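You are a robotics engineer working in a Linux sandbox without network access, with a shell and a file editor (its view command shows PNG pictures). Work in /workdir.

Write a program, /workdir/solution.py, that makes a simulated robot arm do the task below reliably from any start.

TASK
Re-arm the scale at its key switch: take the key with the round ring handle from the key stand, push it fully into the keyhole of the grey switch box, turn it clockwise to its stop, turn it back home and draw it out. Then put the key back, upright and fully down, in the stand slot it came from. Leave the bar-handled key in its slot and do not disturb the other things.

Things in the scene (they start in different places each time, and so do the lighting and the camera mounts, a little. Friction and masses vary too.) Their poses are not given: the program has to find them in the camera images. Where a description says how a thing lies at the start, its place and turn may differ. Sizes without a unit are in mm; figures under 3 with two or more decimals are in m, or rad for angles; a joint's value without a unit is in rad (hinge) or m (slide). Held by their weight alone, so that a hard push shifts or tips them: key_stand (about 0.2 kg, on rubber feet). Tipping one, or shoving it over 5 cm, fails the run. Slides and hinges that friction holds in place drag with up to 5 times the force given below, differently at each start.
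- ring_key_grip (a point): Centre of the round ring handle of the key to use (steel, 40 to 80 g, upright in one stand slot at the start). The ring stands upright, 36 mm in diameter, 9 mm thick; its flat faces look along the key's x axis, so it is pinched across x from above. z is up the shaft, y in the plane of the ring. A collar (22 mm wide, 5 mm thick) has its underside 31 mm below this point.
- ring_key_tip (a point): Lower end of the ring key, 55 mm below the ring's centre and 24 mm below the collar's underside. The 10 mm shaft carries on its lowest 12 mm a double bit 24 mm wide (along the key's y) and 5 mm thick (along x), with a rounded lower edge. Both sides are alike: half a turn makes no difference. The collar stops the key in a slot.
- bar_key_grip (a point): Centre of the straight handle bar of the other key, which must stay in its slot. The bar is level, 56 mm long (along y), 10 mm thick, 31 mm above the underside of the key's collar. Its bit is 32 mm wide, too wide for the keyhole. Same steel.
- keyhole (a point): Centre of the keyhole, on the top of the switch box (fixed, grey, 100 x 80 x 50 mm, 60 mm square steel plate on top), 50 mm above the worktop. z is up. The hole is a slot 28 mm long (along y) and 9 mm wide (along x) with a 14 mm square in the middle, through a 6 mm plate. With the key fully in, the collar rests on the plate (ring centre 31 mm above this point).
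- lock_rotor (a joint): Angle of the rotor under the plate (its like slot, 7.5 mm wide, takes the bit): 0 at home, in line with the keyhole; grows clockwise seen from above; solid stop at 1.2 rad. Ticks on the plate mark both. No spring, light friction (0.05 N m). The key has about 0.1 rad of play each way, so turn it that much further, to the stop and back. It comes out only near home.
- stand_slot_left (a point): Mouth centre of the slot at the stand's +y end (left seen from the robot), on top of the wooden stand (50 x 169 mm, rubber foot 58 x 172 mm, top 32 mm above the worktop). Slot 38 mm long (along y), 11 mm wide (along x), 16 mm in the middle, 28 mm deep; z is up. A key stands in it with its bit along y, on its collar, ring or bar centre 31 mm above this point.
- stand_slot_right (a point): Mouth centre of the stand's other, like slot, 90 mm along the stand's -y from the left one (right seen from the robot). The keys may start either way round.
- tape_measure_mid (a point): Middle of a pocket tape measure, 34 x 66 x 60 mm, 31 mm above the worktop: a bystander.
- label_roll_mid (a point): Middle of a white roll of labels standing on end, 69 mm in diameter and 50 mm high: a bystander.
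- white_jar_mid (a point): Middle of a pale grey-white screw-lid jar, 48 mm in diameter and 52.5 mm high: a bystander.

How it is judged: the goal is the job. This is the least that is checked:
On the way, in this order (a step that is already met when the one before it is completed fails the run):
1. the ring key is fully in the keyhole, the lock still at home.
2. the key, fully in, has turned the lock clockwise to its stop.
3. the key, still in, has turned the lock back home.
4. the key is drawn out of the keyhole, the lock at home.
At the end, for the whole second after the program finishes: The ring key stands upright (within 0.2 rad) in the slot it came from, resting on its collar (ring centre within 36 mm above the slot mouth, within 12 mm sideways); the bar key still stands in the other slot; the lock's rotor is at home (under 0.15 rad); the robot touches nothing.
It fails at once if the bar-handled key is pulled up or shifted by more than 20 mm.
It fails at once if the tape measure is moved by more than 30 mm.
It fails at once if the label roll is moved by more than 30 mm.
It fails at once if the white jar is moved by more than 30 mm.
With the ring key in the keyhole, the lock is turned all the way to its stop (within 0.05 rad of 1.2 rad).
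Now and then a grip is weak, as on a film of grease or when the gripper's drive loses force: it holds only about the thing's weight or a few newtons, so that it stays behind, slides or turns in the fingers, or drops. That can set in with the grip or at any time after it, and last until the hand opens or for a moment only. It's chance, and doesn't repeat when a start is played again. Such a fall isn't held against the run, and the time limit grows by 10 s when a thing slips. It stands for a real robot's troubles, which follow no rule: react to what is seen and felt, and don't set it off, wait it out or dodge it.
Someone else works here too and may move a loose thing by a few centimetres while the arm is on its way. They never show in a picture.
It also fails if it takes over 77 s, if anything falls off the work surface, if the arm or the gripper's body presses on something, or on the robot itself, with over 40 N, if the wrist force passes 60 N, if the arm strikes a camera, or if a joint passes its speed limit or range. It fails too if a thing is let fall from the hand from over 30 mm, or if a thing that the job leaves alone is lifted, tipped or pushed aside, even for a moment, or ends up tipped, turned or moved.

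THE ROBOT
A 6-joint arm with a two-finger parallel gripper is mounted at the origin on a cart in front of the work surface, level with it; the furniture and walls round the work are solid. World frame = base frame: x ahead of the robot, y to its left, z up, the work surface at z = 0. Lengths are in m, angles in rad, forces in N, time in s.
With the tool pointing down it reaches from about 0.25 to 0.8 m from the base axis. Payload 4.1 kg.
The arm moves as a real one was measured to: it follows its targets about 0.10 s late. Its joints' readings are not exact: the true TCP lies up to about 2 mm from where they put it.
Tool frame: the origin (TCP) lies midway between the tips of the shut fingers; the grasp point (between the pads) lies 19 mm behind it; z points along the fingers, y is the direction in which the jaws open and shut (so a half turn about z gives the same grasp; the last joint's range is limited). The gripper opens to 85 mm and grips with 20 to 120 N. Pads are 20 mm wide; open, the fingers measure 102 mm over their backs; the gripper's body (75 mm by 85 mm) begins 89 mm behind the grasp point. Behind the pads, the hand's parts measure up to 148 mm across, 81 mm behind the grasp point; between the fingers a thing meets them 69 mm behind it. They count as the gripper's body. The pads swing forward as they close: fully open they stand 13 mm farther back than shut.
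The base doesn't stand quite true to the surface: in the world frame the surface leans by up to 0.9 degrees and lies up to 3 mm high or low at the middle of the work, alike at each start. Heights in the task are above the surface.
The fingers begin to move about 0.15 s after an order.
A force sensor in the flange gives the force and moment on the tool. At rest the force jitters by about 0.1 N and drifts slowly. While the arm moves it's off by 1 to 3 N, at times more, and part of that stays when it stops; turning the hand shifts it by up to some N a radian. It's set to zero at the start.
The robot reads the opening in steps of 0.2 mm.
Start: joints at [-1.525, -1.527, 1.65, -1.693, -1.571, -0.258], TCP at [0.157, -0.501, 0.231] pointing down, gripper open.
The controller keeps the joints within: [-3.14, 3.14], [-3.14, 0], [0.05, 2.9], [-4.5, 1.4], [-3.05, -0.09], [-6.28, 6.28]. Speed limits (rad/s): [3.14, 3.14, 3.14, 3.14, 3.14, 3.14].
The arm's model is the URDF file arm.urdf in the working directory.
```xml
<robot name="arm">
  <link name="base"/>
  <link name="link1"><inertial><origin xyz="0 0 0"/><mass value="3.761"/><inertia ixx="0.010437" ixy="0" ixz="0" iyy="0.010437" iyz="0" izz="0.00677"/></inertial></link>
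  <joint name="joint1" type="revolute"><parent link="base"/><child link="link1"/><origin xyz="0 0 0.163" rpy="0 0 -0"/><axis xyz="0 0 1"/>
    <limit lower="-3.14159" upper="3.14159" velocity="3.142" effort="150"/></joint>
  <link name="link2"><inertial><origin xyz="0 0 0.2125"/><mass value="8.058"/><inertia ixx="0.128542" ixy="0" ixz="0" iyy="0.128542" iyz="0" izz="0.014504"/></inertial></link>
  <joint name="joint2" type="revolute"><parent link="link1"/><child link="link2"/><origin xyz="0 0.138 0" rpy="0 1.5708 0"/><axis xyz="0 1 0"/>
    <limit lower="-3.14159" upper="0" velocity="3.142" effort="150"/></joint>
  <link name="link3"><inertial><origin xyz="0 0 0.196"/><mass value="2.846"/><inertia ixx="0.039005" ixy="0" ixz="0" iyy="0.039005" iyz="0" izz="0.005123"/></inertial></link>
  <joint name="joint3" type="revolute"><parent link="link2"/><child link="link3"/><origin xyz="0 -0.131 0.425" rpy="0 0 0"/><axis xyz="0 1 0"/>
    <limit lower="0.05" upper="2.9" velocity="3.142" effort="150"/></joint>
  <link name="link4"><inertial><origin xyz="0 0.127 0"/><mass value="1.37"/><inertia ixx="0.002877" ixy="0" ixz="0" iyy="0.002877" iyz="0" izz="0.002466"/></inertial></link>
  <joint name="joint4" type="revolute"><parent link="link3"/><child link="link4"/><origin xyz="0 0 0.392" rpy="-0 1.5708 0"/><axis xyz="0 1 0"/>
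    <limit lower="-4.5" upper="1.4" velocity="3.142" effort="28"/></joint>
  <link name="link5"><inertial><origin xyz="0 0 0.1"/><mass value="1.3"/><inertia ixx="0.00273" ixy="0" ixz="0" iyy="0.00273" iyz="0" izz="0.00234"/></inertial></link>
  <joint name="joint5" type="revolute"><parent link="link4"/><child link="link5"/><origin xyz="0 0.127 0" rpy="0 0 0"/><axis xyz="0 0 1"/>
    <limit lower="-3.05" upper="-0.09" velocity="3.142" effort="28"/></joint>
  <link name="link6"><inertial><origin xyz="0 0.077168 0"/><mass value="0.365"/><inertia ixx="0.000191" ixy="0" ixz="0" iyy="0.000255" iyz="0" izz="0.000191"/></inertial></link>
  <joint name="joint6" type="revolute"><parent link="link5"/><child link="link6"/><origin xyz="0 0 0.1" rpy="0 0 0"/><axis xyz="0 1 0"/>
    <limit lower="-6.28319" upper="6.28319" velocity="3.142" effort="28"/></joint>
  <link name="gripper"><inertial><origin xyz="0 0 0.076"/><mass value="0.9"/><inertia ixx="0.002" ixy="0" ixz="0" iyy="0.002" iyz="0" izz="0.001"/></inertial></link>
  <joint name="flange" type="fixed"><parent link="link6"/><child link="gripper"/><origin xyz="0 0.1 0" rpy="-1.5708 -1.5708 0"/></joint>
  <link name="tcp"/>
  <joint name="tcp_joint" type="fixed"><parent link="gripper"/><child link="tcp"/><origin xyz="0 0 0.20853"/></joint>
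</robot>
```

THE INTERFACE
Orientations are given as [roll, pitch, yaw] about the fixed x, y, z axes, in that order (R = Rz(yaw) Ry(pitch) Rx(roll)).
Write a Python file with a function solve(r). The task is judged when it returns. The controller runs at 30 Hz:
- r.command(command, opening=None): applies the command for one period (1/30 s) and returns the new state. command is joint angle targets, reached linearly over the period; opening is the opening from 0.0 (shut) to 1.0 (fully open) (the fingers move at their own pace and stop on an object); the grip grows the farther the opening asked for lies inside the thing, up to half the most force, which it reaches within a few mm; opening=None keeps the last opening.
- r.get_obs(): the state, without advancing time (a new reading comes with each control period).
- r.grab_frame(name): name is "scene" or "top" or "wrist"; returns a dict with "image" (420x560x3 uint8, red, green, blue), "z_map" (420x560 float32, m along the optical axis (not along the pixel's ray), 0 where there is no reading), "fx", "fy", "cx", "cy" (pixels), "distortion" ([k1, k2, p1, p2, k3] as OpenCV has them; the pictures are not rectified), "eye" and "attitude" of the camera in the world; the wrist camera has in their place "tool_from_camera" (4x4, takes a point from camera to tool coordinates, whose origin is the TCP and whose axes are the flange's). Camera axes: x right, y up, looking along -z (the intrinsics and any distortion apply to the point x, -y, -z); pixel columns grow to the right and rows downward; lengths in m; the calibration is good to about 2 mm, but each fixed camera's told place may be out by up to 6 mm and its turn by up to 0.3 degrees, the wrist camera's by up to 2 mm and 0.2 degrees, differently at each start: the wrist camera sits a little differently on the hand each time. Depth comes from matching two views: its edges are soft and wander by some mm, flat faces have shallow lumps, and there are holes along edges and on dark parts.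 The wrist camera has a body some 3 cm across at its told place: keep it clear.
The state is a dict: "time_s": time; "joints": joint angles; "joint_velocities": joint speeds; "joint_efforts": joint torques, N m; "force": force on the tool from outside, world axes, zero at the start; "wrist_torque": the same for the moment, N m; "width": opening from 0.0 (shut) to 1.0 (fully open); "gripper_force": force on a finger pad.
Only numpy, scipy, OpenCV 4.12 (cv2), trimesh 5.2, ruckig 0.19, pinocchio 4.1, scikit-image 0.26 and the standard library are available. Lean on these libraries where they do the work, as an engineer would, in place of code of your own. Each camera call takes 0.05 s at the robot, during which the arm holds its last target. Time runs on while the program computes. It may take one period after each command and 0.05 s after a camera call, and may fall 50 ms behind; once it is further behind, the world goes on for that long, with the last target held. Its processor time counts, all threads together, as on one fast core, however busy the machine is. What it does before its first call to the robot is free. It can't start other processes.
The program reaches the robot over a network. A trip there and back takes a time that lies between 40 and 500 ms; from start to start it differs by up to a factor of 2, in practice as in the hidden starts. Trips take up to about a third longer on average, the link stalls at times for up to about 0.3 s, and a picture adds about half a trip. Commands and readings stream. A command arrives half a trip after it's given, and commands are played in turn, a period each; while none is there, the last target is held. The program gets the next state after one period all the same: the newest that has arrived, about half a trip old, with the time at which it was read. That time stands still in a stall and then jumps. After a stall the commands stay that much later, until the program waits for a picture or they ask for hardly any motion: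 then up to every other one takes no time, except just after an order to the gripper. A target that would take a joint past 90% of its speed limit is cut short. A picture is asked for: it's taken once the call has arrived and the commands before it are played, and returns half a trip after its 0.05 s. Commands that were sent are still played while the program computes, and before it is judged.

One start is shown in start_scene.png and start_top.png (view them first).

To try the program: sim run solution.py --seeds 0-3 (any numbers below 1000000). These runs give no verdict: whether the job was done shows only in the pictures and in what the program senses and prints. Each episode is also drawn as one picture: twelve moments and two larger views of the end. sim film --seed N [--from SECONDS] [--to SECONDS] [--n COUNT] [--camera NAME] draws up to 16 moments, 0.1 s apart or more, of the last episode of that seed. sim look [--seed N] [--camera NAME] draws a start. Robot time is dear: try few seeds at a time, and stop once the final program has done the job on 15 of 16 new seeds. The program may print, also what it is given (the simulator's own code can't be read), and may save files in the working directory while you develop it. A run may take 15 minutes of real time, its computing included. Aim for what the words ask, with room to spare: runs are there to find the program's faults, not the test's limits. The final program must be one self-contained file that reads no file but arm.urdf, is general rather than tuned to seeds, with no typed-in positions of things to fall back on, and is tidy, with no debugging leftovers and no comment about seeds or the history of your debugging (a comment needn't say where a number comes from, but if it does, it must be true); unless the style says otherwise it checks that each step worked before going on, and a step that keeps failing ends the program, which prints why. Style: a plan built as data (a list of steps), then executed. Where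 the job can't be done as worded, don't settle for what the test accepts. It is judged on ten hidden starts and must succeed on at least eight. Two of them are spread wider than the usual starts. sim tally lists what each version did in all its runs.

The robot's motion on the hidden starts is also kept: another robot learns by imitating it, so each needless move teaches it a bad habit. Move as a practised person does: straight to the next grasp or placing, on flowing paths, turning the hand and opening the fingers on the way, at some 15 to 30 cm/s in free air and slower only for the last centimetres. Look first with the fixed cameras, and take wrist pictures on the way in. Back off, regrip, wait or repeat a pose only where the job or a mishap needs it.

```bash
cd /workdir; ls -la; sim --help; cat arm.urdf | head -5; nproc
```

View /workdir/start_scene.png

View /workdir/start_top.png

```text
total 684
drwxr-xr-x  3 agent agent   4096 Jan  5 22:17 .
drwxr-xr-x 23 root  root    4096 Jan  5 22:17 ..
-rw-r--r--  1 agent agent   2854 Jan  1  1970 arm.urdf
drwxr-xr-x  2 agent agent   4096 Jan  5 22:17 pics
-rw-r--r--  1 agent agent 252802 Jan  1  1970 start_scene.png
-rw-r--r--  1 agent agent 426209 Jan  1  1970 start_top.png
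usage: sim [-h] {run,look,film,tally} ...

positional arguments:
  {run,look,film,tally}

options:
  -h, --help            show this help message and exit
<robot name="arm">
  <link name="base"/>
  <link name="link1"><inertial><origin xyz="0 0 0"/><mass value="3.761"/><inertia ixx="0.010437" ixy="0" ixz="0" iyy="0.010437" iyz="0" izz="0.00677"/></inertial></link>
  <joint name="joint1" type="revolute"><parent link="base"/><child link="link1"/><origin xyz="0 0 0.163" rpy="0 0 -0"/><axis xyz="0 0 1"/>
    <limit lower="-3.14159" upper="3.14159" velocity="3.142" effort="150"/></joint>
4
```

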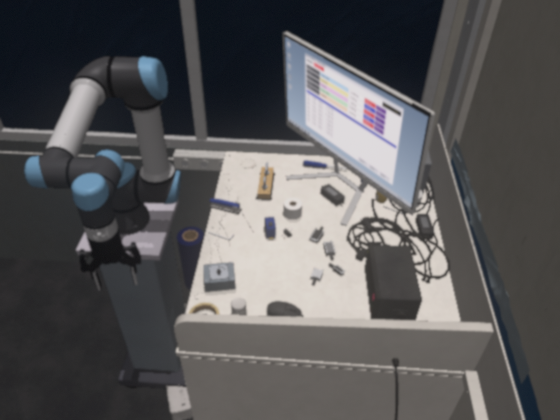

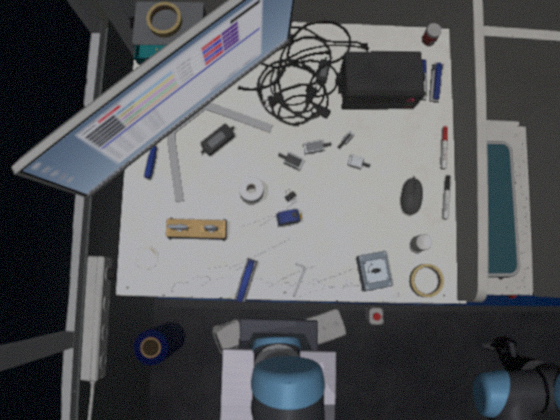

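```bash
cd /workdir; sim run --help; sim look --help; sim film --help; ls pics; mkdir -p d; cat > probe.py <<'E'
import numpy as np, pickle, time, os
def solve(r):
    o=r.get_obs(); print(o)
    out={}
    for n in ("top","scene","wrist"):
        f=r.grab_frame(n); out[n]=f
        print(n,r.get_obs()['time_s'],{k:v for k,v in f.items() if k not in('image','z_map')})
    out['obs']=o
    n=f"d/start_{time.time_ns()}.pkl"
    print(n)
    pickle.dump(out,open(n,'wb'))
E
sim run probe.py --seeds 0-7; ls d pics
```

```text
usage: sim run [-h] [--seeds SEEDS] [--film] program

positional arguments:
  program

options:
  -h, --help     show this help message and exit
  --seeds SEEDS
  --film
usage: sim look [-h] [--seed SEED] [--camera CAMERA]

options:
  -h, --help       show this help message and exit
  --seed SEED
  --camera CAMERA
usage: sim film [-h] [--seed SEED] [--from START] [--to STOP] [--n N]
                [--camera CAMERA]

options:
  -h, --help       show this help message and exit
  --seed SEED
  --from START
  --to STOP
  --n N
  --camera CAMERA
seed 0: ran (1.89 s)
  peaks (forces smoothed over 0.04 s; joint_speed as a share of its limit): {'wrist_N': 0.03, 'joint_speed': 0.0}
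  printed:
    {'time_s': 0.0, 'joints': array([-1.525128, -1.527108,  1.649652, -1.693188, -1.5708  , -0.258168]), 'joint_velocities': array([ 0.00065624, -0.0004333 , -0.00111932, -0.00078563, -0.00094501,
           -0.0001372 ]), 'joint_efforts': array([ 4.62859433e-01, -2.53239303e+01, -2.29077577e+01, -2.50068671e+00,
            1.65134653e-02,  3.03418623e-03]), 'force': array([0., 0., 0.]), 'wrist_torque': array([-6.07989976e-05, -8.55461320e-04,  5.17477449e-04]), 'gripper_force': 0.0, 'width': 0.9994730679156908}
    top 0.1333 {'fx': 487.0457236243944, 'fy': 487.0457236243944, 'cx': 283.7159041400288, 'cy': 211.86273271286765, 'distortion': array([-0.09130438,  0.        ,  0.        ,  0.        ,  0.        ]), 'eye': array([0.37746202, 0.02976193, 1.38417681]), 'attitude': array([ 0.12584961, -0.0126731 , -1.56807636])}
    scene 0.3667 {'fx': 512.820978660961, 'fy': 512.820978660961, 'cx': 269.84891730183955, 'cy': 215.07684658467463, 'distortion': array([-0.00571563,  0.        ,  0.        ,  0.        ,  0.        ]), 'eye': array([ 0.66578867, -1.34177855,  1.30044186]), 'attitude': array([0.83045971, 0.03477437, 0.08067878])}
    wrist 0.5417 {'fx': 325.5559864291822, 'fy': 325.5559864291822, 'cx': 274.63244570140114, 'cy': 209.53508173023545, 'distortion': array([-0.05786958,  0.        ,  0.        ,  0.        ,  0.        ]), 'tool_from_camera': array([[ 5.71423474e-04,  9.74983361e-01,  2.22277121e-01,
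             6.60543076e-02],
           [ 9.99999099e-01, -8.27074238e-04,  1.05706183e-03,
             1.88700062e-02],
           [ 1.21445738e-03,  2.22276317e-01, -9.74982956e-01,
            -1.87815701e-01],
           [ 0.00000000e+00,  0.00000000e+00,  0.00000000e+00,
             1.00000000e+00]])}
    d/start_1799187559187080618.pkl
seed 1: ran (1.74 s)
  peaks (forces smoothed over 0.04 s; joint_speed as a share of its limit): {'wrist_N': 0.03, 'joint_speed': 0.0}
  printed:
    {'time_s': 0.0, 'joints': array([-1.525092, -1.527084,  1.649604, -1.693224, -1.570788, -0.258084]), 'joint_velocities': array([-0.00030418,  0.00024373, -0.00091448, -0.00026541,  0.00172754,
            0.00107463]), 'joint_efforts': array([ 4.64513927e-01, -2.53339350e+01, -2.29039816e+01, -2.49955366e+00,
            2.49444017e-02,  7.08724558e-03]), 'force': array([0., 0., 0.]), 'wrist_torque': array([0.00991528, 0.00660981, 0.00373619]), 'gripper_force': 0.0, 'width': 0.9994730679156908}
    top 0.1083 {'fx': 487.0457236243944, 'fy': 487.0457236243944, 'cx': 283.7159041400288, 'cy': 211.86273271286765, 'distortion': array([-0.09130438,  0.        ,  0.        ,  0.        ,  0.        ]), 'eye': array([0.3771887 , 0.01902402, 1.37981039]), 'attitude': array([ 0.10172467, -0.015307  , -1.58989056])}
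    scene 0.2583 {'fx': 512.820978660961, 'fy': 512.820978660961, 'cx': 269.84891730183955, 'cy': 215.07684658467463, 'distortion': array([-0.00571563,  0.        ,  0.        ,  0.        ,  0.        ]), 'eye': array([ 0.68198754, -1.32336719,  1.30273308]), 'attitude': array([0.82644015, 0.01198702, 0.08339135])}
    wrist 0.4167 {'fx': 325.5559864291822, 'fy': 325.5559864291822, 'cx': 274.63244570140114, 'cy': 209.53508173023545, 'distortion': array([-0.05786958,  0.        ,  0.        ,  0.        ,  0.        ]), 'tool_from_camera': array([[ 5.71423474e-04,  9.74983361e-01,  2.22277121e-01,
             6.60543715e-02],
           [ 9.99999099e-01, -8.27074238e-04,  1.05706183e-03,
             1.88685916e-02],
           [ 1.21445738e-03,  2.22276317e-01, -9.74982956e-01,
            -1.87818866e-01],
           [ 0.00000000e+00,  0.00000000e+00,  0.00000000e+00,
             1.00000000e+00]])}
    d/start_1799187559083226905.pkl
seed 2: ran (1.82 s)
  peaks (forces smoothed over 0.04 s; joint_speed as a share of its limit): {'wrist_N': 0.03, 'joint_speed': 0.0}
  printed:
    {'time_s': 0.0, 'joints': array([-1.525056, -1.527084,  1.649628, -1.693188, -1.570824, -0.25806 ]), 'joint_velocities': array([-0.00047737, -0.00062339,  0.00115469,  0.00029349,  0.00105458,
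           -0.00115842]), 'joint_efforts': array([ 4.62886841e-01, -2.53406603e+01, -2.29080559e+01, -2.50083881e+00,
            1.72057582e-02, -5.51345817e-03]), 'force': array([0., 0., 0.]), 'wrist_torque': array([-0.00015221,  0.00144047,  0.00108625]), 'gripper_force': 0.0, 'width': 0.9994730679156908}
    top 0.225 {'fx': 487.0457236243944, 'fy': 487.0457236243944, 'cx': 283.7159041400288, 'cy': 211.86273271286765, 'distortion': array([-0.09130438,  0.        ,  0.        ,  0.        ,  0.        ]), 'eye': array([0.36378515, 0.01180935, 1.40891005]), 'attitude': array([ 0.12226797, -0.00428013, -1.60003246])}
    scene 0.3583 {'fx': 512.820978660961, 'fy': 512.820978660961, 'cx': 269.84891730183955, 'cy': 215.07684658467463, 'distortion': array([-0.00571563,  0.        ,  0.        ,  0.        ,  0.        ]), 'eye': array([ 0.66122022, -1.34198636,  1.30908843]), 'attitude': array([0.82303989, 0.00561172, 0.09740512])}
    wrist 0.5 {'fx': 325.5559864291822, 'fy': 325.5559864291822, 'cx': 274.63244570140114, 'cy': 209.53508173023545, 'distortion': array([-0.05786958,  0.        ,  0.        ,  0.        ,  0.        ]), 'tool_from_camera': array([[ 5.71423474e-04,  9.74983361e-01,  2.22277121e-01,
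             6.60497308e-02],
           [ 9.99999099e-01, -8.27074238e-04,  1.05706183e-03,
             1.88673726e-02],
           [ 1.21445738e-03,  2.22276317e-01, -9.74982956e-01,
            -1.87822573e-01],
           [ 0.00000000e+00,  0.00000000e+00,  0.00000000e+00,
             1.00000000e+00]])}
    d/start_1799187561321665011.pkl
seed 3: ran (1.77 s)
  peaks (forces smoothed over 0.04 s; joint_speed as a share of its limit): {'wrist_N': 0.03, 'joint_speed': 0.0}
  printed:
    {'time_s': 0.0, 'joints': array([-1.52508 , -1.527096,  1.649592, -1.6932  , -1.570752, -0.258096]), 'joint_velocities': array([-7.06091167e-04,  6.92829039e-04,  4.23492602e-04,  5.69954990e-04,
           -6.13297161e-05, -8.32273968e-04]), 'joint_efforts': array([ 4.56501165e-01, -2.53519594e+01, -2.29097747e+01, -2.49227921e+00,
            2.08060592e-02, -1.11175824e-03]), 'force': array([0., 0., 0.]), 'wrist_torque': array([-0.00780575,  0.0012226 ,  0.00595052]), 'gripper_force': 0.0, 'width': 0.9994730679156908}
    top 0.125 {'fx': 487.0457236243944, 'fy': 487.0457236243944, 'cx': 283.7159041400288, 'cy': 211.86273271286765, 'distortion': array([-0.09130438,  0.        ,  0.        ,  0.        ,  0.        ]), 'eye': array([0.37897762, 0.011328  , 1.40366138]), 'attitude': array([ 0.10889325, -0.00670542, -1.58321461])}
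    scene 0.2833 {'fx': 512.820978660961, 'fy': 512.820978660961, 'cx': 269.84891730183955, 'cy': 215.07684658467463, 'distortion': array([-0.00571563,  0.        ,  0.        ,  0.        ,  0.        ]), 'eye': array([ 0.67081964, -1.33026588,  1.31312014]), 'attitude': array([ 0.82726999, -0.00689062,  0.11410293])}
    wrist 0.4417 {'fx': 325.5559864291822, 'fy': 325.5559864291822, 'cx': 274.63244570140114, 'cy': 209.53508173023545, 'distortion': array([-0.05786958,  0.        ,  0.        ,  0.        ,  0.        ]), 'tool_from_camera': array([[ 5.71423474e-04,  9.74983361e-01,  2.22277121e-01,
             6.60530849e-02],
           [ 9.99999099e-01, -8.27074238e-04,  1.05706183e-03,
             1.88692766e-02],
           [ 1.21445738e-03,  2.22276317e-01, -9.74982956e-01,
            -1.87817585e-01],
           [ 0.00000000e+00,  0.00000000e+00,  0.00000000e+00,
             1.00000000e+00]])}
    d/start_1799187559014104910.pkl
seed 4: ran (1.82 s)
  peaks (forces smoothed over 0.04 s; joint_speed as a share of its limit): {'wrist_N': 0.03, 'joint_speed': 0.0}
  printed:
    {'time_s': 0.0, 'joints': array([-1.525092, -1.527084,  1.649616, -1.693176, -1.570788, -0.258108]), 'joint_velocities': array([-0.00019005,  0.00032778, -0.00012354, -0.00082754, -0.00042798,
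            0.00019317]), 'joint_efforts': array([ 4.61556276e-01, -2.53465800e+01, -2.29098089e+01, -2.49781322e+00,
            1.03825595e-02, -4.19269665e-03]), 'force': array([0., 0., 0.]), 'wrist_torque': array([ 0.00138468, -0.00258981,  0.01211905]), 'gripper_force': 0.0, 'width': 0.9994730679156908}
    top 0.1333 {'fx': 487.0457236243944, 'fy': 487.0457236243944, 'cx': 283.7159041400288, 'cy': 211.86273271286765, 'distortion': array([-0.09130438,  0.        ,  0.        ,  0.        ,  0.        ]), 'eye': array([0.37934065, 0.01719434, 1.37640319]), 'attitude': array([ 0.12831942, -0.01540671, -1.6034132 ])}
    scene 0.3 {'fx': 512.820978660961, 'fy': 512.820978660961, 'cx': 269.84891730183955, 'cy': 215.07684658467463, 'distortion': array([-0.00571563,  0.        ,  0.        ,  0.        ,  0.        ]), 'eye': array([ 0.67743514, -1.31933463,  1.32439847]), 'attitude': array([0.80775714, 0.0101937 , 0.09849848])}
    wrist 0.475 {'fx': 325.5559864291822, 'fy': 325.5559864291822, 'cx': 274.63244570140114, 'cy': 209.53508173023545, 'distortion': array([-0.05786958,  0.        ,  0.        ,  0.        ,  0.        ]), 'tool_from_camera': array([[ 5.71423474e-04,  9.74983361e-01,  2.22277121e-01,
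             6.60558749e-02],
           [ 9.99999099e-01, -8.27074238e-04,  1.05706183e-03,
             1.88683720e-02],
           [ 1.21445738e-03,  2.22276317e-01, -9.74982956e-01,
            -1.87819059e-01],
           [ 0.00000000e+00,  0.00000000e+00,  0.00000000e+00,
             1.00000000e+00]])}
    d/start_1799187570732652468.pkl
seed 5: ran (2.03 s)
  peaks (forces smoothed over 0.04 s; joint_speed as a share of its limit): {'wrist_N': 0.03, 'joint_speed': 0.0}
  printed:
    {'time_s': 0.0, 'joints': array([-1.52508 , -1.52712 ,  1.649604, -1.693248, -1.570776, -0.258144]), 'joint_velocities': array([ 0.00033913,  0.00146466, -0.0004056 , -0.0014472 ,  0.00064108,
           -0.00015904]), 'joint_efforts': array([ 4.62310948e-01, -2.53605634e+01, -2.29174507e+01, -2.49429670e+00,
            8.33482855e-03,  3.53439173e-03]), 'force': array([0., 0., 0.]), 'wrist_torque': array([-0.01166326, -0.0041021 , -0.00099504]), 'gripper_force': 0.0, 'width': 0.9994730679156908}
    top 0.1167 {'fx': 487.0457236243944, 'fy': 487.0457236243944, 'cx': 283.7159041400288, 'cy': 211.86273271286765, 'distortion': array([-0.09130438,  0.        ,  0.        ,  0.        ,  0.        ]), 'eye': array([0.35409734, 0.01770122, 1.40669223]), 'attitude': array([ 0.13372973, -0.01216941, -1.59046482])}
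    scene 0.4917 {'fx': 512.820978660961, 'fy': 512.820978660961, 'cx': 269.84891730183955, 'cy': 215.07684658467463, 'distortion': array([-0.00571563,  0.        ,  0.        ,  0.        ,  0.        ]), 'eye': array([ 0.67270352, -1.31410722,  1.30133568]), 'attitude': array([0.83030235, 0.02364329, 0.07099952])}
    wrist 0.675 {'fx': 325.5559864291822, 'fy': 325.5559864291822, 'cx': 274.63244570140114, 'cy': 209.53508173023545, 'distortion': array([-0.05786958,  0.        ,  0.        ,  0.        ,  0.        ]), 'tool_from_camera': array([[ 5.71423474e-04,  9.74983361e-01,  2.22277121e-01,
             6.60495900e-02],
           [ 9.99999099e-01, -8.27074238e-04,  1.05706183e-03,
             1.88683002e-02],
           [ 1.21445738e-03,  2.22276317e-01, -9.74982956e-01,
            -1.87820505e-01],
           [ 0.00000000e+00,  0.00000000e+00,  0.00000000e+00,
             1.00000000e+00]])}
    d/start_1799187570843186303.pkl
seed 6: ran (1.9 s)
  peaks (forces smoothed over 0.04 s; joint_speed as a share of its limit): {'wrist_N': 0.03, 'joint_speed': 0.0}
  printed:
    {'time_s': 0.0, 'joints': array([-1.525128, -1.52712 ,  1.649604, -1.693212, -1.570836, -0.258072]), 'joint_velocities': array([-0.00078906,  0.00119633,  0.00037382, -0.0009372 , -0.0002319 ,
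            0.00029678]), 'joint_efforts': array([ 4.59183819e-01, -2.53473853e+01, -2.29085607e+01, -2.49066337e+00,
            2.45075151e-02,  3.39399040e-03]), 'force': array([0., 0., 0.]), 'wrist_torque': array([ 0.00144259, -0.00780524,  0.005382  ]), 'gripper_force': 0.0, 'width': 0.9994730679156908}
    top 0.1417 {'fx': 487.0457236243944, 'fy': 487.0457236243944, 'cx': 283.7159041400288, 'cy': 211.86273271286765, 'distortion': array([-0.09130438,  0.        ,  0.        ,  0.        ,  0.        ]), 'eye': array([ 3.61888083e-01, -1.01222738e-03,  1.40770334e+00]), 'attitude': array([ 0.11862784, -0.00875185, -1.54700952])}
    scene 0.375 {'fx': 512.820978660961, 'fy': 512.820978660961, 'cx': 269.84891730183955, 'cy': 215.07684658467463, 'distortion': array([-0.00571563,  0.        ,  0.        ,  0.        ,  0.        ]), 'eye': array([ 0.68379597, -1.31363752,  1.32529163]), 'attitude': array([0.81897218, 0.0257516 , 0.08303709])}
    wrist 0.5583 {'fx': 325.5559864291822, 'fy': 325.5559864291822, 'cx': 274.63244570140114, 'cy': 209.53508173023545, 'distortion': array([-0.05786958,  0.        ,  0.        ,  0.        ,  0.        ]), 'tool_from_camera': array([[ 5.71423474e-04,  9.74983361e-01,  2.22277121e-01,
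             6.60543351e-02],
           [ 9.99999099e-01, -8.27074238e-04,  1.05706183e-03,
             1.88688278e-02],
           [ 1.21445738e-03,  2.22276317e-01, -9.74982956e-01,
            -1.87818342e-01],
           [ 0.00000000e+00,  0.00000000e+00,  0.00000000e+00,
             1.00000000e+00]])}
    d/start_1799187570353335139.pkl
seed 7: ran (1.92 s)
  peaks (forces smoothed over 0.04 s; joint_speed as a share of its limit): {'wrist_N': 0.03, 'joint_speed': 0.0}
  printed:
    {'time_s': 0.0, 'joints': array([-1.525116, -1.527084,  1.649604, -1.693248, -1.570788, -0.258132]), 'joint_velocities': array([-5.92083870e-04,  5.13698466e-05,  3.44883592e-04, -8.25293287e-05,
            1.36465112e-03, -9.40004602e-04]), 'joint_efforts': array([ 4.61358167e-01, -2.53387833e+01, -2.29147447e+01, -2.48338726e+00,
            1.13596961e-02, -1.06279609e-02]), 'force': array([0., 0., 0.]), 'wrist_torque': array([ 0.00919789, -0.00320599, -0.00849245]), 'gripper_force': 0.0, 'width': 0.9994730679156908}
    top 0.1417 {'fx': 487.0457236243944, 'fy': 487.0457236243944, 'cx': 283.7159041400288, 'cy': 211.86273271286765, 'distortion': array([-0.09130438,  0.        ,  0.        ,  0.        ,  0.        ]), 'eye': array([0.37847135, 0.02791399, 1.37642176]), 'attitude': array([ 0.1091918 , -0.03618287, -1.58615502])}
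    scene 0.3583 {'fx': 512.820978660961, 'fy': 512.820978660961, 'cx': 269.84891730183955, 'cy': 215.07684658467463, 'distortion': array([-0.00571563,  0.        ,  0.        ,  0.        ,  0.        ]), 'eye': array([ 0.65182465, -1.33514227,  1.2974806 ]), 'attitude': array([0.83327621, 0.0229961 , 0.06224096])}
    wrist 0.575 {'fx': 325.5559864291822, 'fy': 325.5559864291822, 'cx': 274.63244570140114, 'cy': 209.53508173023545, 'distortion': array([-0.05786958,  0.        ,  0.        ,  0.        ,  0.        ]), 'tool_from_camera': array([[ 5.71423474e-04,  9.74983361e-01,  2.22277121e-01,
             6.60567949e-02],
           [ 9.99999099e-01, -8.27074238e-04,  1.05706183e-03,
             1.88674030e-02],
           [ 1.21445738e-03,  2.22276317e-01, -9.74982956e-01,
            -1.87821063e-01],
           [ 0.00000000e+00,  0.00000000e+00,  0.00000000e+00,
             1.00000000e+00]])}
    d/start_1799187572973568622.pkl
8 run
d:
start_1799187559014104910.pkl
start_1799187559083226905.pkl
start_1799187559187080618.pkl
start_1799187561321665011.pkl
start_1799187570353335139.pkl
start_1799187570732652468.pkl
start_1799187570843186303.pkl
start_1799187572973568622.pkl

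pics:
```

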